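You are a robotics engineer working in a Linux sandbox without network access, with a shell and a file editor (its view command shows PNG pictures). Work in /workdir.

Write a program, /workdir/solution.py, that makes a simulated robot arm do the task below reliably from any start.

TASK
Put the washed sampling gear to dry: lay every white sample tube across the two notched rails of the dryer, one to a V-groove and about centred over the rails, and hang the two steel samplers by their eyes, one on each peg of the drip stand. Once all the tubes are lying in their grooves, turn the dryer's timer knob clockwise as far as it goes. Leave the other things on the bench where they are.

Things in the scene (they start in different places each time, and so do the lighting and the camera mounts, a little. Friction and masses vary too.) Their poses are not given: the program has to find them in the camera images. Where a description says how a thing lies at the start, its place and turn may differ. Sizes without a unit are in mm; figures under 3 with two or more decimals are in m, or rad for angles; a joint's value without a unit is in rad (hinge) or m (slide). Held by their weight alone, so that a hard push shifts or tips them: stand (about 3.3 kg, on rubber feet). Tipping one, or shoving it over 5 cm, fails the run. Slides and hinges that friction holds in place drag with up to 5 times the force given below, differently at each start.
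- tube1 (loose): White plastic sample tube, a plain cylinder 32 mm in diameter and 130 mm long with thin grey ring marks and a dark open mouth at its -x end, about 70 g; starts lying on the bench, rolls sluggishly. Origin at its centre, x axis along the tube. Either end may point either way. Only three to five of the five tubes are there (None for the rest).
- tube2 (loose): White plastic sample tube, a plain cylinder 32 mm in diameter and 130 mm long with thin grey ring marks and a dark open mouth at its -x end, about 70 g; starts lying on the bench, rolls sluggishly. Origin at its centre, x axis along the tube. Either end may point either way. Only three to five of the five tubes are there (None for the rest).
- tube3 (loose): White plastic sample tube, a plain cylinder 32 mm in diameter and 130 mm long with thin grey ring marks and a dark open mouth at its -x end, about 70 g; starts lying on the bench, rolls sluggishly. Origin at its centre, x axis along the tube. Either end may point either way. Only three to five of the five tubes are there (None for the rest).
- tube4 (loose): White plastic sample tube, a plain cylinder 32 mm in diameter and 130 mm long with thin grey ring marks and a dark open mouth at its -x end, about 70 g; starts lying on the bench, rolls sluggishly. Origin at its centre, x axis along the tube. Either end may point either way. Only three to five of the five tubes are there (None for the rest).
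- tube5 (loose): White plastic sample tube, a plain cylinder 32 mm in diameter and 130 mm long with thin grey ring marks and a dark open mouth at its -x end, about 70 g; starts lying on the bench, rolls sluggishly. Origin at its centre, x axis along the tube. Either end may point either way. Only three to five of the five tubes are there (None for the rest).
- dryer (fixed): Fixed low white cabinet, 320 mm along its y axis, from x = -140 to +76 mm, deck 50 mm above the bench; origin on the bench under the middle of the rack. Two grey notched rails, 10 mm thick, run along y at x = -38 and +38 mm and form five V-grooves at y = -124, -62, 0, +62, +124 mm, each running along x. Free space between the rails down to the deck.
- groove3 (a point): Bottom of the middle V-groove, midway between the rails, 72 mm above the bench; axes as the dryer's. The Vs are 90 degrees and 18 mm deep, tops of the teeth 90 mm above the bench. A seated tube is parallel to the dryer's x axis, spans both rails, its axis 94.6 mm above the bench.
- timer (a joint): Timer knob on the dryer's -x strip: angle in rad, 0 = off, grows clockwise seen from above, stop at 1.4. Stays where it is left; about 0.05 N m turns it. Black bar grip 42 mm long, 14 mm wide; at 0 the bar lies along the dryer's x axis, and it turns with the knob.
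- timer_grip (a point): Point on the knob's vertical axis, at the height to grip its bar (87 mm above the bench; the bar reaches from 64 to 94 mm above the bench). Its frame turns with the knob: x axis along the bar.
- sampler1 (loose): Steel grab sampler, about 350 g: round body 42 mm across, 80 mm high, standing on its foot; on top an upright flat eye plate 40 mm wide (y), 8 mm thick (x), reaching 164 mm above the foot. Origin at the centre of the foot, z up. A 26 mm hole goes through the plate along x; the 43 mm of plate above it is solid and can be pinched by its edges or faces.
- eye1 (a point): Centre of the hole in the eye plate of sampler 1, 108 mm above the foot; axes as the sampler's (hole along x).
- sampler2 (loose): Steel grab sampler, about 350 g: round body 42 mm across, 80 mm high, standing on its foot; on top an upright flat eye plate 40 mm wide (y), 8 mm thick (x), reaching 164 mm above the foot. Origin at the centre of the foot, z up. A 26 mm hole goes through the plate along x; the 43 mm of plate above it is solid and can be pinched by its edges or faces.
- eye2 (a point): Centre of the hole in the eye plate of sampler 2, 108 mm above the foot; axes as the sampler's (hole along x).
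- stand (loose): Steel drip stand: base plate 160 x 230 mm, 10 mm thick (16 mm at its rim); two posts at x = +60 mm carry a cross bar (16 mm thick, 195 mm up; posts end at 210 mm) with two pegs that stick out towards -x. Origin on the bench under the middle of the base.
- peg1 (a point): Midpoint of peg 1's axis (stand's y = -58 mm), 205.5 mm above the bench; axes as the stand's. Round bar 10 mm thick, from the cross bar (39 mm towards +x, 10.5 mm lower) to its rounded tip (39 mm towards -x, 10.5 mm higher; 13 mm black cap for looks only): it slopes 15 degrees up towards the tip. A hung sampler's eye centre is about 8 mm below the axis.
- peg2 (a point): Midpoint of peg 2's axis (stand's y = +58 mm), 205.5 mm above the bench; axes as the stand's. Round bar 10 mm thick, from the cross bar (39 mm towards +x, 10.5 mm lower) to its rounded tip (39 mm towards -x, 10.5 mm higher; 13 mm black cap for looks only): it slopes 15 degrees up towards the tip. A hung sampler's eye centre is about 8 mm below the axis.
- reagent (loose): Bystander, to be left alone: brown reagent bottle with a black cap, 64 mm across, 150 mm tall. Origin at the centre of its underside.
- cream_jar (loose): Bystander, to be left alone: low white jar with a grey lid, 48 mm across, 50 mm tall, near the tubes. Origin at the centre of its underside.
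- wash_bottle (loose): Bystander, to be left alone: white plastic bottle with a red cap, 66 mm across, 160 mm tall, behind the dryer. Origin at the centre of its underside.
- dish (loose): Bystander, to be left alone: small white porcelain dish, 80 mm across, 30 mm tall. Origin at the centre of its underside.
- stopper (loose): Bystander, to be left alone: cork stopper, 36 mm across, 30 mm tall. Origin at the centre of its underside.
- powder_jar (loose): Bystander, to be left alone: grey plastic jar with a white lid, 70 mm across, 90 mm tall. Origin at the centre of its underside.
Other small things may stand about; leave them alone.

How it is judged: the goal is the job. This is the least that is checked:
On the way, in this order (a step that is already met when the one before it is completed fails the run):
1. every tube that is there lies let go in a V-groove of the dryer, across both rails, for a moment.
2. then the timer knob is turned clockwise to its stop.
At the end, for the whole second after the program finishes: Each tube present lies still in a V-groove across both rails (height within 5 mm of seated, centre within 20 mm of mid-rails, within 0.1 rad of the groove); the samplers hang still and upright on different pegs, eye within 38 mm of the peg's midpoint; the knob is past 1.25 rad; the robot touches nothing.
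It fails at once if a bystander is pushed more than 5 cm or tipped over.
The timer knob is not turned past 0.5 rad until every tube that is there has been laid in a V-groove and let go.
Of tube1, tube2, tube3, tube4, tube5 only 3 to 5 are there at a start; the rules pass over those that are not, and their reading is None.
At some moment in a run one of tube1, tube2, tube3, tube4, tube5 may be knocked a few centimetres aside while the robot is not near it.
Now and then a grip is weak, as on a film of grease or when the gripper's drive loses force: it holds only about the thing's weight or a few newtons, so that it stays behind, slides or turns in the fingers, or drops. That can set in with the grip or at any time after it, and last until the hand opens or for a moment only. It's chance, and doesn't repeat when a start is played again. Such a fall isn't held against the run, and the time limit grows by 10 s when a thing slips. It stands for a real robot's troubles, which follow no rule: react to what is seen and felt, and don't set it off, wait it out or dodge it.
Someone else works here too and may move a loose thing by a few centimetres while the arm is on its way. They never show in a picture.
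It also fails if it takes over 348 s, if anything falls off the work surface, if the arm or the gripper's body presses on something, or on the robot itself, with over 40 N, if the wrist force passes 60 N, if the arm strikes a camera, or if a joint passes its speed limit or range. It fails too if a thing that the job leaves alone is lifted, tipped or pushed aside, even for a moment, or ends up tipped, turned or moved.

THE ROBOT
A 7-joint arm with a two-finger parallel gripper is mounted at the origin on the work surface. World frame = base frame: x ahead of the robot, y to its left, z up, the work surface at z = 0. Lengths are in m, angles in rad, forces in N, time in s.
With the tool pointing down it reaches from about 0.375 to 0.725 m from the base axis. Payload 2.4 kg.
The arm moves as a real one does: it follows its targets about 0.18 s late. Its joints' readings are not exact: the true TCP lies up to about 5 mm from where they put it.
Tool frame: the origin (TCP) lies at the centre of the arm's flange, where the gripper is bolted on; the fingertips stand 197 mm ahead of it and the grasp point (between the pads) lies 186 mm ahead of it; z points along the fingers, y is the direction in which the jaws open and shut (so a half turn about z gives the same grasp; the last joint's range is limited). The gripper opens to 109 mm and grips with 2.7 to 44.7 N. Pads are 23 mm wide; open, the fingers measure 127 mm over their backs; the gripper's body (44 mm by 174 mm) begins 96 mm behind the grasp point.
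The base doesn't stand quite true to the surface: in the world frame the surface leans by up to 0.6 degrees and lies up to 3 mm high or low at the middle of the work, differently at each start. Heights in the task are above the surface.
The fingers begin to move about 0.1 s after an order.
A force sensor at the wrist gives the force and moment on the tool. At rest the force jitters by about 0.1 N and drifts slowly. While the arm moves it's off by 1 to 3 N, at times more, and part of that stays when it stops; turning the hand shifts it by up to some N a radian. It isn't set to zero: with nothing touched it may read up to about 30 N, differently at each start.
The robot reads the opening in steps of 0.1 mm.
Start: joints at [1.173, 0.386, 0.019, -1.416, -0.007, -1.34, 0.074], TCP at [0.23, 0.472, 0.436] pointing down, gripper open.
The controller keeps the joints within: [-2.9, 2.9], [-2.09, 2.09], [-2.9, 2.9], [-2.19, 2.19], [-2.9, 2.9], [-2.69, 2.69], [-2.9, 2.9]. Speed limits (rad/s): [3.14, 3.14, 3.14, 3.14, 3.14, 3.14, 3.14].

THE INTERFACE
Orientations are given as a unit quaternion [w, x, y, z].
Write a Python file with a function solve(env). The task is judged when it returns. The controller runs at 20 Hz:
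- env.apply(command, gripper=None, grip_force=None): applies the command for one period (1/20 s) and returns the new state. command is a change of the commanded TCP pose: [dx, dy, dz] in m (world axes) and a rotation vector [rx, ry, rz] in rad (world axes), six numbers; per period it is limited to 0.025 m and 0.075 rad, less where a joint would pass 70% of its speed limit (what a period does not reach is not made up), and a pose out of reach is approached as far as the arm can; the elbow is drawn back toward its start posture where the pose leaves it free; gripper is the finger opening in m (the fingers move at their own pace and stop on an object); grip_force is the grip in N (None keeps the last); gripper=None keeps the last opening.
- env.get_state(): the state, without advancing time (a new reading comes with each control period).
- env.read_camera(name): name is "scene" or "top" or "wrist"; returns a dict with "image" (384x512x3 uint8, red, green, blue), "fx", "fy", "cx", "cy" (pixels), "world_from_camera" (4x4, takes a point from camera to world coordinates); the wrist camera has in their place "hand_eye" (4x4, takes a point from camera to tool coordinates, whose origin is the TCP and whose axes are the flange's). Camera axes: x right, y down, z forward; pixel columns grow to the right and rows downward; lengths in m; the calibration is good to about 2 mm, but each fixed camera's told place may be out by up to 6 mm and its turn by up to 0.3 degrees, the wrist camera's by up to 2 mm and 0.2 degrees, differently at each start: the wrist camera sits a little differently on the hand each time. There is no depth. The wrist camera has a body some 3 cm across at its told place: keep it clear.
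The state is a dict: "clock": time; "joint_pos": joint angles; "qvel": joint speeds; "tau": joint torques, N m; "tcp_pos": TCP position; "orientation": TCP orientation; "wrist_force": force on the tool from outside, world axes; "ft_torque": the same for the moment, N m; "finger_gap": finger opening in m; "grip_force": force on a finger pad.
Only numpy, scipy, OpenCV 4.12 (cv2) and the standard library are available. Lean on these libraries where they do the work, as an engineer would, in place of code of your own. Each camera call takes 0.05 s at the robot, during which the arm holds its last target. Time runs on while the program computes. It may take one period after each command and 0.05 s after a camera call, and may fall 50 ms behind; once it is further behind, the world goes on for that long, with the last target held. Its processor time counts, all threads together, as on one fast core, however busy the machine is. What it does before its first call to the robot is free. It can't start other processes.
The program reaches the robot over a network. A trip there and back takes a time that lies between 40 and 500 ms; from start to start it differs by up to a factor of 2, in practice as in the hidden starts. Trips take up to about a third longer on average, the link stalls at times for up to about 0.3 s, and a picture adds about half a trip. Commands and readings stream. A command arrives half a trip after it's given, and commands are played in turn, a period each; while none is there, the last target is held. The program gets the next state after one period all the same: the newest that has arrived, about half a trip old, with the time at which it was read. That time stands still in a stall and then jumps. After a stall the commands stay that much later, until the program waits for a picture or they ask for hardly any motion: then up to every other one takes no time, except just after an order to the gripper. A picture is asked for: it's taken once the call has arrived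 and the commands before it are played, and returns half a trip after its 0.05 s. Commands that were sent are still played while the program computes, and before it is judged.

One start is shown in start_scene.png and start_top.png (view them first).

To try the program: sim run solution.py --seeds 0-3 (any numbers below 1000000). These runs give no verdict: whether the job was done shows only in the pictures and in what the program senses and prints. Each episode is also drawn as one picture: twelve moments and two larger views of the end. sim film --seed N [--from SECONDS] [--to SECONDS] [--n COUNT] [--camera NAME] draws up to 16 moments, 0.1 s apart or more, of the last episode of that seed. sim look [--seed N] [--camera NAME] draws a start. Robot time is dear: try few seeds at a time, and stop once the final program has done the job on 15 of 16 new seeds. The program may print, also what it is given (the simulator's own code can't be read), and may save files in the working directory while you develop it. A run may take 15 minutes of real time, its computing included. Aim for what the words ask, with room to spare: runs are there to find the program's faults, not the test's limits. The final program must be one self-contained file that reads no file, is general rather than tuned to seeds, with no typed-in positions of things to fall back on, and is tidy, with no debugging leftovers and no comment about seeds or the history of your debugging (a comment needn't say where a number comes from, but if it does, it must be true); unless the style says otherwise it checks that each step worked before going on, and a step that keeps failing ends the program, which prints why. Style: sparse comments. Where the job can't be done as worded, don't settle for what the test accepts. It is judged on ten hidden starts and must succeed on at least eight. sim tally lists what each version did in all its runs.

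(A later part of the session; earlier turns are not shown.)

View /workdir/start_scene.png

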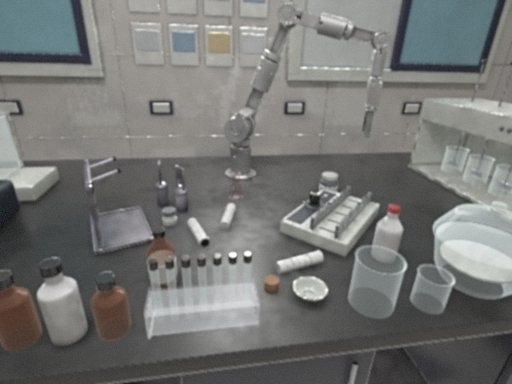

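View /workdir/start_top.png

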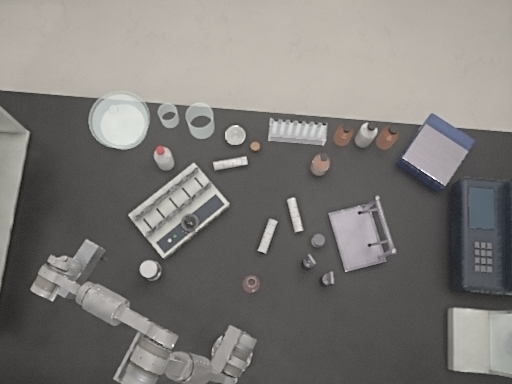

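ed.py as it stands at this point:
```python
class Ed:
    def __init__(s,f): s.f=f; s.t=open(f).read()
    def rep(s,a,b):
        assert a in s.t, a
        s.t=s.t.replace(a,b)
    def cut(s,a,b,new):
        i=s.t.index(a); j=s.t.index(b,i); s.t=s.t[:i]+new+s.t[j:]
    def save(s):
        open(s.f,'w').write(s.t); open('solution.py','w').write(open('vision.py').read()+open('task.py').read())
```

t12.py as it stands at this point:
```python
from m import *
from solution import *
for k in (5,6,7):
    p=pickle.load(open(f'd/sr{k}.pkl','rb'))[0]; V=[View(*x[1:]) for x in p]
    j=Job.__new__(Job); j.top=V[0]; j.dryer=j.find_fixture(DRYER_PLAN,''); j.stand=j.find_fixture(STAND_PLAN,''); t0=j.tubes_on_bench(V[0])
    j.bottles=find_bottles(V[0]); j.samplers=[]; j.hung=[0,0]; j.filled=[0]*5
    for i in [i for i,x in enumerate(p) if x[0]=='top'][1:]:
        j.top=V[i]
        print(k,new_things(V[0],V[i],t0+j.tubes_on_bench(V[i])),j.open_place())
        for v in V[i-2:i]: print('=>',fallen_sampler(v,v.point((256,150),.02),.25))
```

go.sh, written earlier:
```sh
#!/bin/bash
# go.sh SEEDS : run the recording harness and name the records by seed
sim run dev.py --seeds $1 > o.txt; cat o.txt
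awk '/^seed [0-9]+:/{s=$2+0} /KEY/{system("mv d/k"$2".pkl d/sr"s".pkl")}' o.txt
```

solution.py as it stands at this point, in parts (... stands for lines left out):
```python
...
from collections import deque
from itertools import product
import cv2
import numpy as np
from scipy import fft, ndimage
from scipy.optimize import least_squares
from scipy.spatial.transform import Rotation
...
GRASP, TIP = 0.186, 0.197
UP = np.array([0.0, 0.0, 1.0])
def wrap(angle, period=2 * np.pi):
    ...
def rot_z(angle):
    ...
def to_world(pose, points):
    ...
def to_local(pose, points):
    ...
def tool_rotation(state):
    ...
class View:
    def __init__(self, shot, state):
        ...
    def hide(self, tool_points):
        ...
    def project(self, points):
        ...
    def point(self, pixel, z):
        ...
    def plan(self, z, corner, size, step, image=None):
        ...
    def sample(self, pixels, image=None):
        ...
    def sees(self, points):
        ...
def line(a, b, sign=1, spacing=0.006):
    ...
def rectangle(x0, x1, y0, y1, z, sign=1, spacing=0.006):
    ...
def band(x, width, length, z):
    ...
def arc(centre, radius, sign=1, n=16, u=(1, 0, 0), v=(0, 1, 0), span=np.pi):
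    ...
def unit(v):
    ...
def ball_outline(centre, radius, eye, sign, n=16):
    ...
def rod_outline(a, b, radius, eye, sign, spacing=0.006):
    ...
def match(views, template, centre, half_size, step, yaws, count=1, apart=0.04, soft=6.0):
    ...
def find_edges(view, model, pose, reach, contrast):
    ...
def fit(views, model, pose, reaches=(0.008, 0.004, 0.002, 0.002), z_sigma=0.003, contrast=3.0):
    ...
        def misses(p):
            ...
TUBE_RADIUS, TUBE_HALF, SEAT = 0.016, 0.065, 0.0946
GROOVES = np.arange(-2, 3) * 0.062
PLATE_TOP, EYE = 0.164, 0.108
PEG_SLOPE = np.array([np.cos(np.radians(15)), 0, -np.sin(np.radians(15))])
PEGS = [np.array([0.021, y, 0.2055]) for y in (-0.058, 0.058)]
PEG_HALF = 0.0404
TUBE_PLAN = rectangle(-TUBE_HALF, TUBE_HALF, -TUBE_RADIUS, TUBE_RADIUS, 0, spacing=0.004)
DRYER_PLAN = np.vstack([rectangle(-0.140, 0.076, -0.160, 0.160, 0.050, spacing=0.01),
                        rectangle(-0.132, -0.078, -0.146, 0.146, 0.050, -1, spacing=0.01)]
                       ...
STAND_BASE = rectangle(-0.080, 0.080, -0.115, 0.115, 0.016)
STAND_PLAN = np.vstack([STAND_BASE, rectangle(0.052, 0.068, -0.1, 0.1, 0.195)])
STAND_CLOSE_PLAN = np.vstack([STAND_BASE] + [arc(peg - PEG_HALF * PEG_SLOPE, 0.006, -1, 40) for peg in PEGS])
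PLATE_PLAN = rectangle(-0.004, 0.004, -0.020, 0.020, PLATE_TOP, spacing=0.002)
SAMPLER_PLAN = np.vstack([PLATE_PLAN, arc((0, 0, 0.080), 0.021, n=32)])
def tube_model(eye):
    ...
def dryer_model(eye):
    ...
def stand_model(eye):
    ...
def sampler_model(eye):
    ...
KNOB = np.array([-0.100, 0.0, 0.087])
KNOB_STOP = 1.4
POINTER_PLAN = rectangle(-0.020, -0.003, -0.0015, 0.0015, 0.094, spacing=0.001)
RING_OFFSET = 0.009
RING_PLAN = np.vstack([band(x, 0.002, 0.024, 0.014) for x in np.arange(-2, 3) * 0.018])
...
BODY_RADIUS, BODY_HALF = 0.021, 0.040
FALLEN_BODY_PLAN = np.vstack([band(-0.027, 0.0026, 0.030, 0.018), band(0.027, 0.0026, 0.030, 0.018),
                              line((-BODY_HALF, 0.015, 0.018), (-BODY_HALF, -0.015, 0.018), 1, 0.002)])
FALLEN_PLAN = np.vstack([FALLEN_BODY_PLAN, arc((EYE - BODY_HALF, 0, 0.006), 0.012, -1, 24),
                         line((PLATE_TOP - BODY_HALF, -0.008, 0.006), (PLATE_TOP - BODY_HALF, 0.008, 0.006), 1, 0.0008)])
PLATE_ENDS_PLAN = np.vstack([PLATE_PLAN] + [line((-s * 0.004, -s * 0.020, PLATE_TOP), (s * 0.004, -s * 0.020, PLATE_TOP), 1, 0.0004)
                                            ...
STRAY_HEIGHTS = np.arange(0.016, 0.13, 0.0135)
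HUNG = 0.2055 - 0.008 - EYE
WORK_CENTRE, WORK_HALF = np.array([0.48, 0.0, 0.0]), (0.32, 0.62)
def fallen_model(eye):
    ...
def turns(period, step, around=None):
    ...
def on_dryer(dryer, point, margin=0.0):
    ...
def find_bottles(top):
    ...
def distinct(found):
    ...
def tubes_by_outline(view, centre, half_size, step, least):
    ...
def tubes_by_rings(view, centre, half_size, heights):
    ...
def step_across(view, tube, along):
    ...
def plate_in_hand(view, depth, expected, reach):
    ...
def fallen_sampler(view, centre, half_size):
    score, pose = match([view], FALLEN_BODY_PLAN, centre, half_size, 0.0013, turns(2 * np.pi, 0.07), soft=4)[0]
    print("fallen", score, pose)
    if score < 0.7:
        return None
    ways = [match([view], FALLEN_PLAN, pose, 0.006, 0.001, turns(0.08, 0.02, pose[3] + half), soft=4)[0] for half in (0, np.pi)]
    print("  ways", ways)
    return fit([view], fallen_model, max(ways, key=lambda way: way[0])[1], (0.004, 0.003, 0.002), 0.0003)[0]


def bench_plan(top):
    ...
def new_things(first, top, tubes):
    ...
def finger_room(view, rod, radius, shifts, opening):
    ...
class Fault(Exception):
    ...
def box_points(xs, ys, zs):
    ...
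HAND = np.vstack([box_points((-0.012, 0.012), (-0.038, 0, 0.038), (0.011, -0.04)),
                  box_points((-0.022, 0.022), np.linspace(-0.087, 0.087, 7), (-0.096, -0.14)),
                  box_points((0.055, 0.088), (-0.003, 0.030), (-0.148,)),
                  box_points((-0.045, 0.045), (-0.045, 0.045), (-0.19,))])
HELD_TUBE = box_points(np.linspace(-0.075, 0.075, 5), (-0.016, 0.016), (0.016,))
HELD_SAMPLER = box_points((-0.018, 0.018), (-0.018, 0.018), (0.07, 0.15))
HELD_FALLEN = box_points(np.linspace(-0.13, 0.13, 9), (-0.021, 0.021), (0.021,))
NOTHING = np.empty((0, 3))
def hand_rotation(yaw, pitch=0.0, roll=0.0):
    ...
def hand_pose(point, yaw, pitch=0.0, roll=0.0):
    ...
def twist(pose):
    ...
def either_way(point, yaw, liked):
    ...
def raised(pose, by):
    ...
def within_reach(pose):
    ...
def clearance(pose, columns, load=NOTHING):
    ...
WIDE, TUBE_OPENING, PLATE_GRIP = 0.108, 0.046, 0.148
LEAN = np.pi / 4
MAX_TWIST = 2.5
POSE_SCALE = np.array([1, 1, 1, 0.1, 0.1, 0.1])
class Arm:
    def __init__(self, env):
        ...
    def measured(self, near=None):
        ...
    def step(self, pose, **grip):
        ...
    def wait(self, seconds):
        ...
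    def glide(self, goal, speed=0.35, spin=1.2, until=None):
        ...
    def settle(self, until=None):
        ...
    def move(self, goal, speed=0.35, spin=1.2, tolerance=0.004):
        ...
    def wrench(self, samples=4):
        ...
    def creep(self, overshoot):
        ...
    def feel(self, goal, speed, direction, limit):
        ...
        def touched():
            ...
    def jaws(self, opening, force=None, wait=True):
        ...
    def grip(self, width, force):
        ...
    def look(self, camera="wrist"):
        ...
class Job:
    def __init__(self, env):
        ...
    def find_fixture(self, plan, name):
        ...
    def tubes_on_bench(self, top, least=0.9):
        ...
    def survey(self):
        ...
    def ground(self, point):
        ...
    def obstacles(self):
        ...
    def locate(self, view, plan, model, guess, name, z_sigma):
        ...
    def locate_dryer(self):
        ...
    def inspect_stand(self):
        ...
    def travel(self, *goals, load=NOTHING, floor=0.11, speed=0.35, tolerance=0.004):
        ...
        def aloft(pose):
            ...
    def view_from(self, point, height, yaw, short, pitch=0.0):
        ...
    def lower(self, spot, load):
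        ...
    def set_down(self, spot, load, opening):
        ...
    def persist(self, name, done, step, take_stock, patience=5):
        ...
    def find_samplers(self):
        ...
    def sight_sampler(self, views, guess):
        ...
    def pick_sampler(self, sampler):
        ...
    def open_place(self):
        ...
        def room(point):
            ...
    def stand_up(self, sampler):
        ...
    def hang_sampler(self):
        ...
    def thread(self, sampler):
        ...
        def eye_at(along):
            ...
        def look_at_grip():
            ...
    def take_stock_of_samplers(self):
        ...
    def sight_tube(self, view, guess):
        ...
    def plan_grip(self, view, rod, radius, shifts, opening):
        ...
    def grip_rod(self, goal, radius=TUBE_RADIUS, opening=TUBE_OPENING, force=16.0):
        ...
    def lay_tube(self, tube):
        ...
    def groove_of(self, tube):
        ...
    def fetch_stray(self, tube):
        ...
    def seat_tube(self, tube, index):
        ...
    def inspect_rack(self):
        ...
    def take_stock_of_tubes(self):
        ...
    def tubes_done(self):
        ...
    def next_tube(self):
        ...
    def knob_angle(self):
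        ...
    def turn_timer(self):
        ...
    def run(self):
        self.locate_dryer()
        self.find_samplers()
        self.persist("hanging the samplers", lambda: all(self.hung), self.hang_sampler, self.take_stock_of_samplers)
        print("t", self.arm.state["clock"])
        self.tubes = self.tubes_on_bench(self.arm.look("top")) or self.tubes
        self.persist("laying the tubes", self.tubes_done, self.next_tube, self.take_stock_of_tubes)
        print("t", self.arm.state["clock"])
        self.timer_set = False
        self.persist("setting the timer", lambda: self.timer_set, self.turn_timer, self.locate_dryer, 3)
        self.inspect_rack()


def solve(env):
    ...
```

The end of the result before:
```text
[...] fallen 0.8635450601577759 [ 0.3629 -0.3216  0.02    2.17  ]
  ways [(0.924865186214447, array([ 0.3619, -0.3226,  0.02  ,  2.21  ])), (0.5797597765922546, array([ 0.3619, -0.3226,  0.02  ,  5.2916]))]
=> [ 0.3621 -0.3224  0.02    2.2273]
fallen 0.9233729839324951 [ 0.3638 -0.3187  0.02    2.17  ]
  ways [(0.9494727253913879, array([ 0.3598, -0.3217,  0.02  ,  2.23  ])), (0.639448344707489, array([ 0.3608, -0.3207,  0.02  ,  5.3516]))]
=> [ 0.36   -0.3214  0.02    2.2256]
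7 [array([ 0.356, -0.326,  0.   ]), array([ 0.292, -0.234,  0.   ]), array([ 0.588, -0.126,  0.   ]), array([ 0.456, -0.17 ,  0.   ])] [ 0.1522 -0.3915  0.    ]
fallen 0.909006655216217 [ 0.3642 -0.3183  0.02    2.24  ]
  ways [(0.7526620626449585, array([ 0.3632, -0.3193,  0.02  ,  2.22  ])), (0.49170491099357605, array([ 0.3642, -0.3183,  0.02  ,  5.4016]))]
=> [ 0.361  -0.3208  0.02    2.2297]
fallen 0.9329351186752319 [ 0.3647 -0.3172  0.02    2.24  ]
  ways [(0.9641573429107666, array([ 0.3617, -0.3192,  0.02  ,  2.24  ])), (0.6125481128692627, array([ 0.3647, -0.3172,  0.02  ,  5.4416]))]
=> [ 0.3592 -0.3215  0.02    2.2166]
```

```bash
cd /workdir; python3 - <<'E'
from ed import Ed
e=Ed('task.py')
e.rep('''    print("  ways", ways)
    return fit([view], fallen_model, max(ways, key=lambda way: way[0])[1], (0.004, 0.003, 0.002), 0.0003)[0]
''','''    print("  ways", [(s, detail_at_eye(view, p)) for s, p in ways])
    _, pose = max(ways, key=lambda way: way[0] + detail_at_eye(view, way[1]))
    return fit([view], fallen_model, pose, (0.004, 0.003, 0.002), 0.0003)[0]


def detail_at_eye(view, fallen):
    x, y = np.meshgrid(EYE - BODY_HALF + np.arange(-17, 18) * 0.001, np.arange(-15, 16) * 0.001)
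    pixels = view.project(to_world(fallen, np.dstack([x, y, np.full(x.shape, 0.004)])))
    slope = ndimage.gaussian_gradient_magnitude(view.sample(pixels), 1.5)
    return np.mean(slope / (slope + 2))
''')
e.save()
E
python3 t12.py | grep ways
cat > hook.py <<'E'
_step=Arm.step
MODE={'n':0,'drops':0}
def step(self,pose,**g):
    if self.held_gap and self.held_gap>0.036 and not g and not MODE['drops']:
        v=np.linalg.norm(pose[:2]-self.pose[:2])*20
        MODE['n']+= v>0.02
        if MODE['n']==12:
            MODE['n']+=1; print('DROP',self.pose,v); g=dict(gripper=0.043)
        elif MODE['n']>12:
            MODE['n']+=1
            if MODE['n']>20: g=dict(gripper=0.0); MODE['drops']=1
    _step(self,pose,**g)
Arm.step=step
def run(self):
    self.locate_dryer(); self.find_samplers()
    self.persist("hanging the samplers", lambda: all(self.hung), self.hang_sampler, self.take_stock_of_samplers,2)
Job.run=run
E
./go.sh 7-9
```

```text
  ways [(0.869641125202179, np.float32(0.6184883)), (0.5554070472717285, np.float32(0.2132808))]
  ways [(0.8157409429550171, np.float32(0.59869754)), (0.5491259098052979, np.float32(0.19688052))]
  ways [(0.5451495051383972, np.float32(0.6439524)), (0.5624020099639893, np.float32(0.24643299))]
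  ways [(0.5130838751792908, np.float32(0.6337372)), (0.4313710033893585, np.float32(0.2439391))]
  ways [(0.6743413805961609, np.float32(0.6501932)), (0.5598602294921875, np.float32(0.14433958))]
  ways [(0.924865186214447, np.float32(0.6704312)), (0.5797597765922546, np.float32(0.4821918))]
  ways [(0.9494727253913879, np.float32(0.6489823)), (0.639448344707489, np.float32(0.5278903))]
  ways [(0.7526620626449585, np.float32(0.55893004)), (0.49170491099357605, np.float32(0.5235402))]
  ways [(0.9641573429107666, np.float32(0.6631544)), (0.6125481128692627, np.float32(0.65218115))]
seed 7: ran (134.87 s, 2.08 s of it while the program computed)
  peaks (forces smoothed over 0.04 s; joint_speed as a share of its limit): {'wrist_N': 9.56, 'joint_speed': 0.56}; upsets: ['tube3 knocked at 31.2 s']
  printed:
    bench [(0.97, array([ 0.38, -0.25])), (0.97, array([0.56, 0.11])), (0.97, array([ 0.61, -0.11]))]
    dryer 0.87 0.95 [ 0.4578  0.3804 -0.002   0.7414]
    stand 0.81 0.7 [ 0.507  -0.3921 -0.0008  5.3932]
    peg 0 0.18 [ 0.0551 -0.066   0.0895]
    peg 1 0.31 [0.0403 0.062  0.0895]
    places [0.75, 0.67, 0.65, 0.63] []
    cand [ 0.506  -0.218  -0.0008] 0.8961507081985474 [ 0.502  -0.214  -0.0008  2.9   ]
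    cand [ 0.506  -0.218  -0.0008] 0.455056369304657 [ 0.414  -0.176  -0.0008  2.4   ]
    cand [ 0.36   -0.374  -0.0008] 0.9126843810081482 [ 0.356  -0.372  -0.0008  0.3   ]
    cand [ 0.36   -0.374  -0.0008] 0.341951847076416 [ 0.4    -0.302  -0.0008  0.7   ]
    sampler 0.75 [ 0.3545 -0.369  -0.0008  0.27  ]
       in hand 0.0008 0.0002
    DROP [ 0.3846 -0.3697  0.2602 -0.3006 -0.0005  0.0011] 0.0593642582215691
    hanging the samplers: it slipped out of the fingers; trying again
    stand 0.82 0.82 [ 0.5067 -0.3928 -0.0023  5.3892]
    peg 0 0.19 [ 0.0551 -0.066   0.0895]
    peg 1 0.26 [0.0416 0.0635 0.0895]
    bench [(0.97, array([ 0.38, -0.25])), (0.97, array([0.56, 0.11])), (0.97, array([ 0.53, -0.18]))]
    places [0.75, 0.64, 0.62, 0.62] [array([ 0.352, -0.35 ]), array([ 0.288, -0.258]), array([ 0.592, -0.13 ]), array([ 0.456, -0.17 ])]
    cand [ 0.352  -0.35   -0.0023] 0.5032358169555664 [ 0.35   -0.33   -0.0023  0.7   ]
    cand [ 0.352  -0.35   -0.0023] 0.3946790099143982 [ 0.436  -0.24   -0.0023  0.9   ]
    fallen 0.9040365219116211 [ 0.3416 -0.3305  0.0187  2.24  ]
      ways [(0.8512112498283386, np.float32(0.6639788)), (0.6482234001159668, np.float32(0.51068455))]
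    cand [ 0.288  -0.258  -0.0023] 0.48212844133377075 [ 0.332  -0.302  -0.0023  0.7   ]
    cand [ 0.288  -0.258  -0.0023] 0.436398983001709 [ 0.396  -0.182  -0.0023  2.8   ]
    fallen 0.9343899488449097 [ 0.3426 -0.3295  0.0187  2.24  ]
      ways [(0.917728066444397, np.float32(0.6819755)), (0.6563608050346375, np.float32(0.70723355))]
    cand [ 0.592  -0.13   -0.0023] 0.6618576049804688 [ 0.5    -0.214  -0.0023  2.8   ]
    cand [ 0.592  -0.13   -0.0023] 0.3732139766216278 [ 0.556  -0.186  -0.0023  0.8   ]
    fallen 0.46774357557296753 [ 0.5192 -0.1794  0.0187  2.52  ]
    sampler 0.69 [ 0.5    -0.2155 -0.0023  2.88  ]
       in hand 0.0005 0.0
       in hand 0.0005 0.0002
    stand 0.88 0.76 [ 0.5077 -0.3941 -0.0047  5.3887]
       in hand 0.0005 0.0002
       lowered 0.009403435899734053
    stand 0.76 0.78 [ 0.5071 -0.3932 -0.0037  5.3907]
    peg 0 0.17 [ 0.0553 -0.0674  0.0895]
    peg 1 0.98 [0.0473 0.0563 0.0895]
    fallen 0.9407959580421448 [ 0.3419 -0.3305  0.0173  2.17  ]
      ways [(0.840300440788269, np.float32(0.6537063)), (0.673575758934021, np.float32(0.5788987))]
       spare 0.007 [0.    0.    0.002] [0. 0. 0.]
    open place [ 0.1522 -0.3915  0.0191  0.3708  0.      0.    ] -1.0
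    stood True [-0.0015 -0.001  -0.0007  0.0101 -0.0082  0.0071]
    sampler 0.85 [ 0.1507 -0.393  -0.0037  2.7   ]
       in hand -0.0002 0.0
       in hand -0.0002 0.0
    stand 0.81 0.74 [ 0.5082 -0.3943 -0.004   5.3909]
       in hand -0.0002 0.0
       lowered 0.007398261696498931
    stand 0.72 0.63 [ 0.5066 -0.3919 -0.0016  5.3946]
    peg 0 0.98 [ 0.0467 -0.0541  0.0895]
    peg 1 0.97 [0.0475 0.0549 0.0895]
    KEY 41583
seed 8: ran (120.5 s, 1.53 s of it while the program computed)
  peaks (forces smoothed over 0.04 s; joint_speed as a share of its limit): {'wrist_N': 20.05, 'joint_speed': 0.51}; upsets: ['tube5 knocked at 16.1 s']
  printed:
    bench [(0.98, array([ 0.53, -0.14])), (0.97, array([ 0.67, -0.04])), (0.97, array([ 0.57, -0.  ])), (0.97, array([ 0.42, -0.05]))]
    dryer 0.83 0.93 [ 0.4756  0.284  -0.0058  0.8499]
    stand 0.82 0.91 [ 0.6023 -0.3022 -0.0027  5.1973]
    peg 0 0.16 [ 0.0434 -0.0534  0.0895]
    peg 1 0.26 [0.0598 0.0551 0.0895]
    places [0.86, 0.84, 0.74, 0.68] [array([ 0.402, -0.336]), array([ 0.386, -0.19 ])]
    cand [ 0.402  -0.336  -0.0027] 0.8408126831054688 [ 0.404  -0.33   -0.0027  2.9   ]
    cand [ 0.402  -0.336  -0.0027] 0.41956618428230286 [ 0.492  -0.222  -0.0027  0.9   ]
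    cand [ 0.386  -0.19   -0.0027] 0.871254026889801 [ 0.384  -0.184  -0.0027  1.7   ]
    cand [ 0.386  -0.19   -0.0027] 0.5638401508331299 [ 0.406  -0.32   -0.0027  2.7   ]
    sampler 0.84 [ 0.4025 -0.33   -0.0027  2.88  ]
       in hand 0.0002 0.0
    DROP [ 0.4763 -0.2814  0.2619 -1.0859  0.      0.    ] 0.17535017546927423
    hanging the samplers: it slipped out of the fingers; trying again
    stand 0.82 0.9 [ 0.6012 -0.3014 -0.0029  5.1914]
    peg 0 0.18 [ 0.0429 -0.0543  0.0895]
    peg 1 0.33 [0.0599 0.0596 0.0895]
    bench [(0.97, array([0.62, 0.  ])), (0.95, array([ 0.4 , -0.04])), (0.94, array([ 0.7 , -0.03]))]
    places [0.79, 0.73, 0.67, 0.66] [array([ 0.446, -0.218]), array([ 0.444, -0.206]), array([0.604, 0.062]), array([ 0.396, -0.346]), array([ 0.38 , -0.114])]
    cand [ 0.446  -0.218  -0.0029] 0.8947932124137878 [ 0.382  -0.186  -0.0029  1.8   ]
    cand [ 0.446  -0.218  -0.0029] 0.46171262860298157 [ 0.506  -0.194  -0.0029  1.    ]
    fallen 0.9109341502189636 [ 0.446  -0.1985  0.0181  2.17  ]
      ways [(0.832556426525116, np.float32(0.7003624)), (0.5788558721542358, np.float32(0.4706642))]
    sampler 0.83 [ 0.3835 -0.186  -0.0029  1.8   ]
       in hand 0.0005 -0.0002
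       in hand 0.0005 -0.0002
    stand 0.88 0.81 [ 0.6018 -0.3021 -0.0037  5.1904]
       in hand 0.0005 0.0
       lowered 0.009911167698086004
    stand 0.78 0.82 [ 0.6013 -0.3008 -0.0032  5.1866]
    peg 0 0.97 [ 0.0478 -0.0535  0.0895]
    peg 1 0.34 [0.0603 0.0606 0.0895]
    fallen 0.9544925093650818 [ 0.4467 -0.1989  0.0178  2.24  ]
      ways [(0.8453049063682556, np.float32(0.6251414)), (0.6335086822509766, np.float32(0.5663637))]
       spare 0.007 [-0.006 -0.     0.002] [0. 0. 0.]
    open place [ 0.2611 -0.329   0.0194 -2.4708  0.      0.    ] -1.0
    stood True [ 0.0009  0.0003  0.0048 -0.0041 -0.0056 -0.0024]
    sampler 0.85 [ 0.2641 -0.326  -0.0032  2.97  ]
       in hand -0.0012 0.0
       in hand -0.0012 0.0
    stand 0.85 0.8 [ 0.6016 -0.3014 -0.0035  5.1894]
       in hand -0.0012 0.0
       lowered 0.011108948705967042
    stand 0.73 0.8 [ 0.6014 -0.3011 -0.0032  5.1871]
    peg 0 0.97 [ 0.0465 -0.0539  0.0895]
    peg 1 0.97 [0.0464 0.0576 0.0895]
    KEY 43332
seed 9: ran (125.52 s, 2.2 s of it while the program computed)
  peaks (forces smoothed over 0.04 s; joint_speed as a share of its limit): {'wrist_N': 14.79, 'joint_speed': 0.52}; upsets: ['tube5 knocked at 40.5 s']
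  printed:
    bench [(0.98, array([ 0.71, -0.16])), (0.97, array([ 0.64, -0.11])), (0.97, array([ 0.46, -0.12])), (0.96, array([0.57, 0.01])), (0.96, array([0.65, 0.02]))]
    dryer 0.75 0.91 [ 0.5075  0.3857 -0.008   0.8535]
    stand 0.81 0.92 [ 0.5451 -0.4063 -0.0018  5.3505]
    peg 0 0.2 [ 0.0634 -0.0567  0.0895]
    peg 1 0.24 [0.0486 0.0628 0.0895]
    places [0.89, 0.87, 0.65, 0.63] [array([ 0.354, -0.402]), array([ 0.352, -0.238])]
    cand [ 0.354  -0.402  -0.0018] 0.8454357981681824 [ 0.35   -0.404  -0.0018  1.3   ]
    cand [ 0.354  -0.402  -0.0018] 0.3037568926811218 [ 0.428  -0.416  -0.0018  2.3   ]
    cand [ 0.352  -0.238  -0.0018] 0.9008877277374268 [ 0.346  -0.24   -0.0018  2.7   ]
    cand [ 0.352  -0.238  -0.0018] 0.4021352529525757 [ 0.4    -0.17   -0.0018  1.    ]
    sampler 0.85 [ 0.35   -0.404  -0.0018  1.26  ]
       in hand -0.0002 -0.0002
    DROP [ 0.4081 -0.3902  0.261  -1.3451  0.      0.    ] 0.13301153662930132
    hanging the samplers: it slipped out of the fingers; trying again
    stand 0.79 0.91 [ 0.5445 -0.4059 -0.0018  5.3464]
    peg 0 0.18 [ 0.0622 -0.0583  0.0895]
    peg 1 0.25 [0.0524 0.0612 0.0895]
    bench [(0.98, array([ 0.71, -0.16])), (0.97, array([ 0.64, -0.11])), (0.97, array([ 0.46, -0.12])), (0.96, array([0.57, 0.01])), (0.96, array([0.65, 0.02]))]
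    places [0.87, 0.68, 0.66, 0.63] [array([ 0.346, -0.226]), array([ 0.228, -0.47 ]), array([ 0.352, -0.406]), array([ 0.344, -0.246]), array([ 0.152, -0.386])]
    cand [ 0.346  -0.226  -0.0018] 0.8783427476882935 [ 0.34   -0.228  -0.0018  2.5   ]
    cand [ 0.346  -0.226  -0.0018] 0.37551990151405334 [ 0.396  -0.164  -0.0018  1.    ]
    fallen 0.4402713477611542 [ 0.3655 -0.2286  0.0192  5.53  ]
    cand [ 0.228  -0.47   -0.0018] 0.4461624026298523 [ 0.244  -0.48   -0.0018  0.7   ]
    cand [ 0.228  -0.47   -0.0018] 0.33440208435058594 [ 0.218  -0.444  -0.0018  0.8   ]
    fallen 0.9131402969360352 [ 0.2358 -0.4869  0.0192  2.24  ]
      ways [(0.6494933366775513, np.float32(0.68770164)), (0.5639266967773438, np.float32(0.1334196))]
    sampler 0.83 [ 0.34   -0.228  -0.0018  2.52  ]
       in hand 0.0 0.0
       in hand 0.0 0.0002
    stand 0.88 0.84 [ 0.5456 -0.4068 -0.0027  5.3455]
       in hand 0.0 0.0002
       lowered 0.009547715336281848
    stand 0.75 0.79 [ 0.5447 -0.4057 -0.0027  5.3475]
    peg 0 0.98 [ 0.0476 -0.0562  0.0895]
    peg 1 0.24 [0.042  0.0639 0.0895]
    fallen 0.9317166209220886 [ 0.2376 -0.4845  0.0183  2.31  ]
      ways [(0.6086426973342896, np.float32(0.71396536)), (0.5908166766166687, np.float32(0.13895014))]
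       spare 0.007 [0.    0.    0.002] [-0.  0.  0.]
    open place [ 0.085  -0.4927  0.02    0.1708  0.      0.    ] -1.0
    stood True [-0.0008 -0.      0.0043  0.0027 -0.0079  0.0003]
    sampler 0.81 [ 0.0865 -0.4912 -0.0027  2.25  ]
       in hand -0.0012 0.0
       in hand -0.0012 -0.0002
    stand 0.81 0.8 [ 0.5447 -0.4059 -0.0023  5.3442]
       in hand -0.0012 -0.0002
       lowered 0.011551569066409778
    stand 0.72 0.72 [ 0.5448 -0.4059 -0.0026  5.3482]
    peg 0 0.97 [ 0.0462 -0.0564  0.0895]
    peg 1 0.97 [0.047  0.059  0.0895]
    KEY 50885
seed 7 drawn, picture: /workdir/pics/film_29_7.png
seed 8 drawn, picture: /workdir/pics/film_29_8.png
seed 9 drawn, picture: /workdir/pics/film_29_9.png
3 run
```

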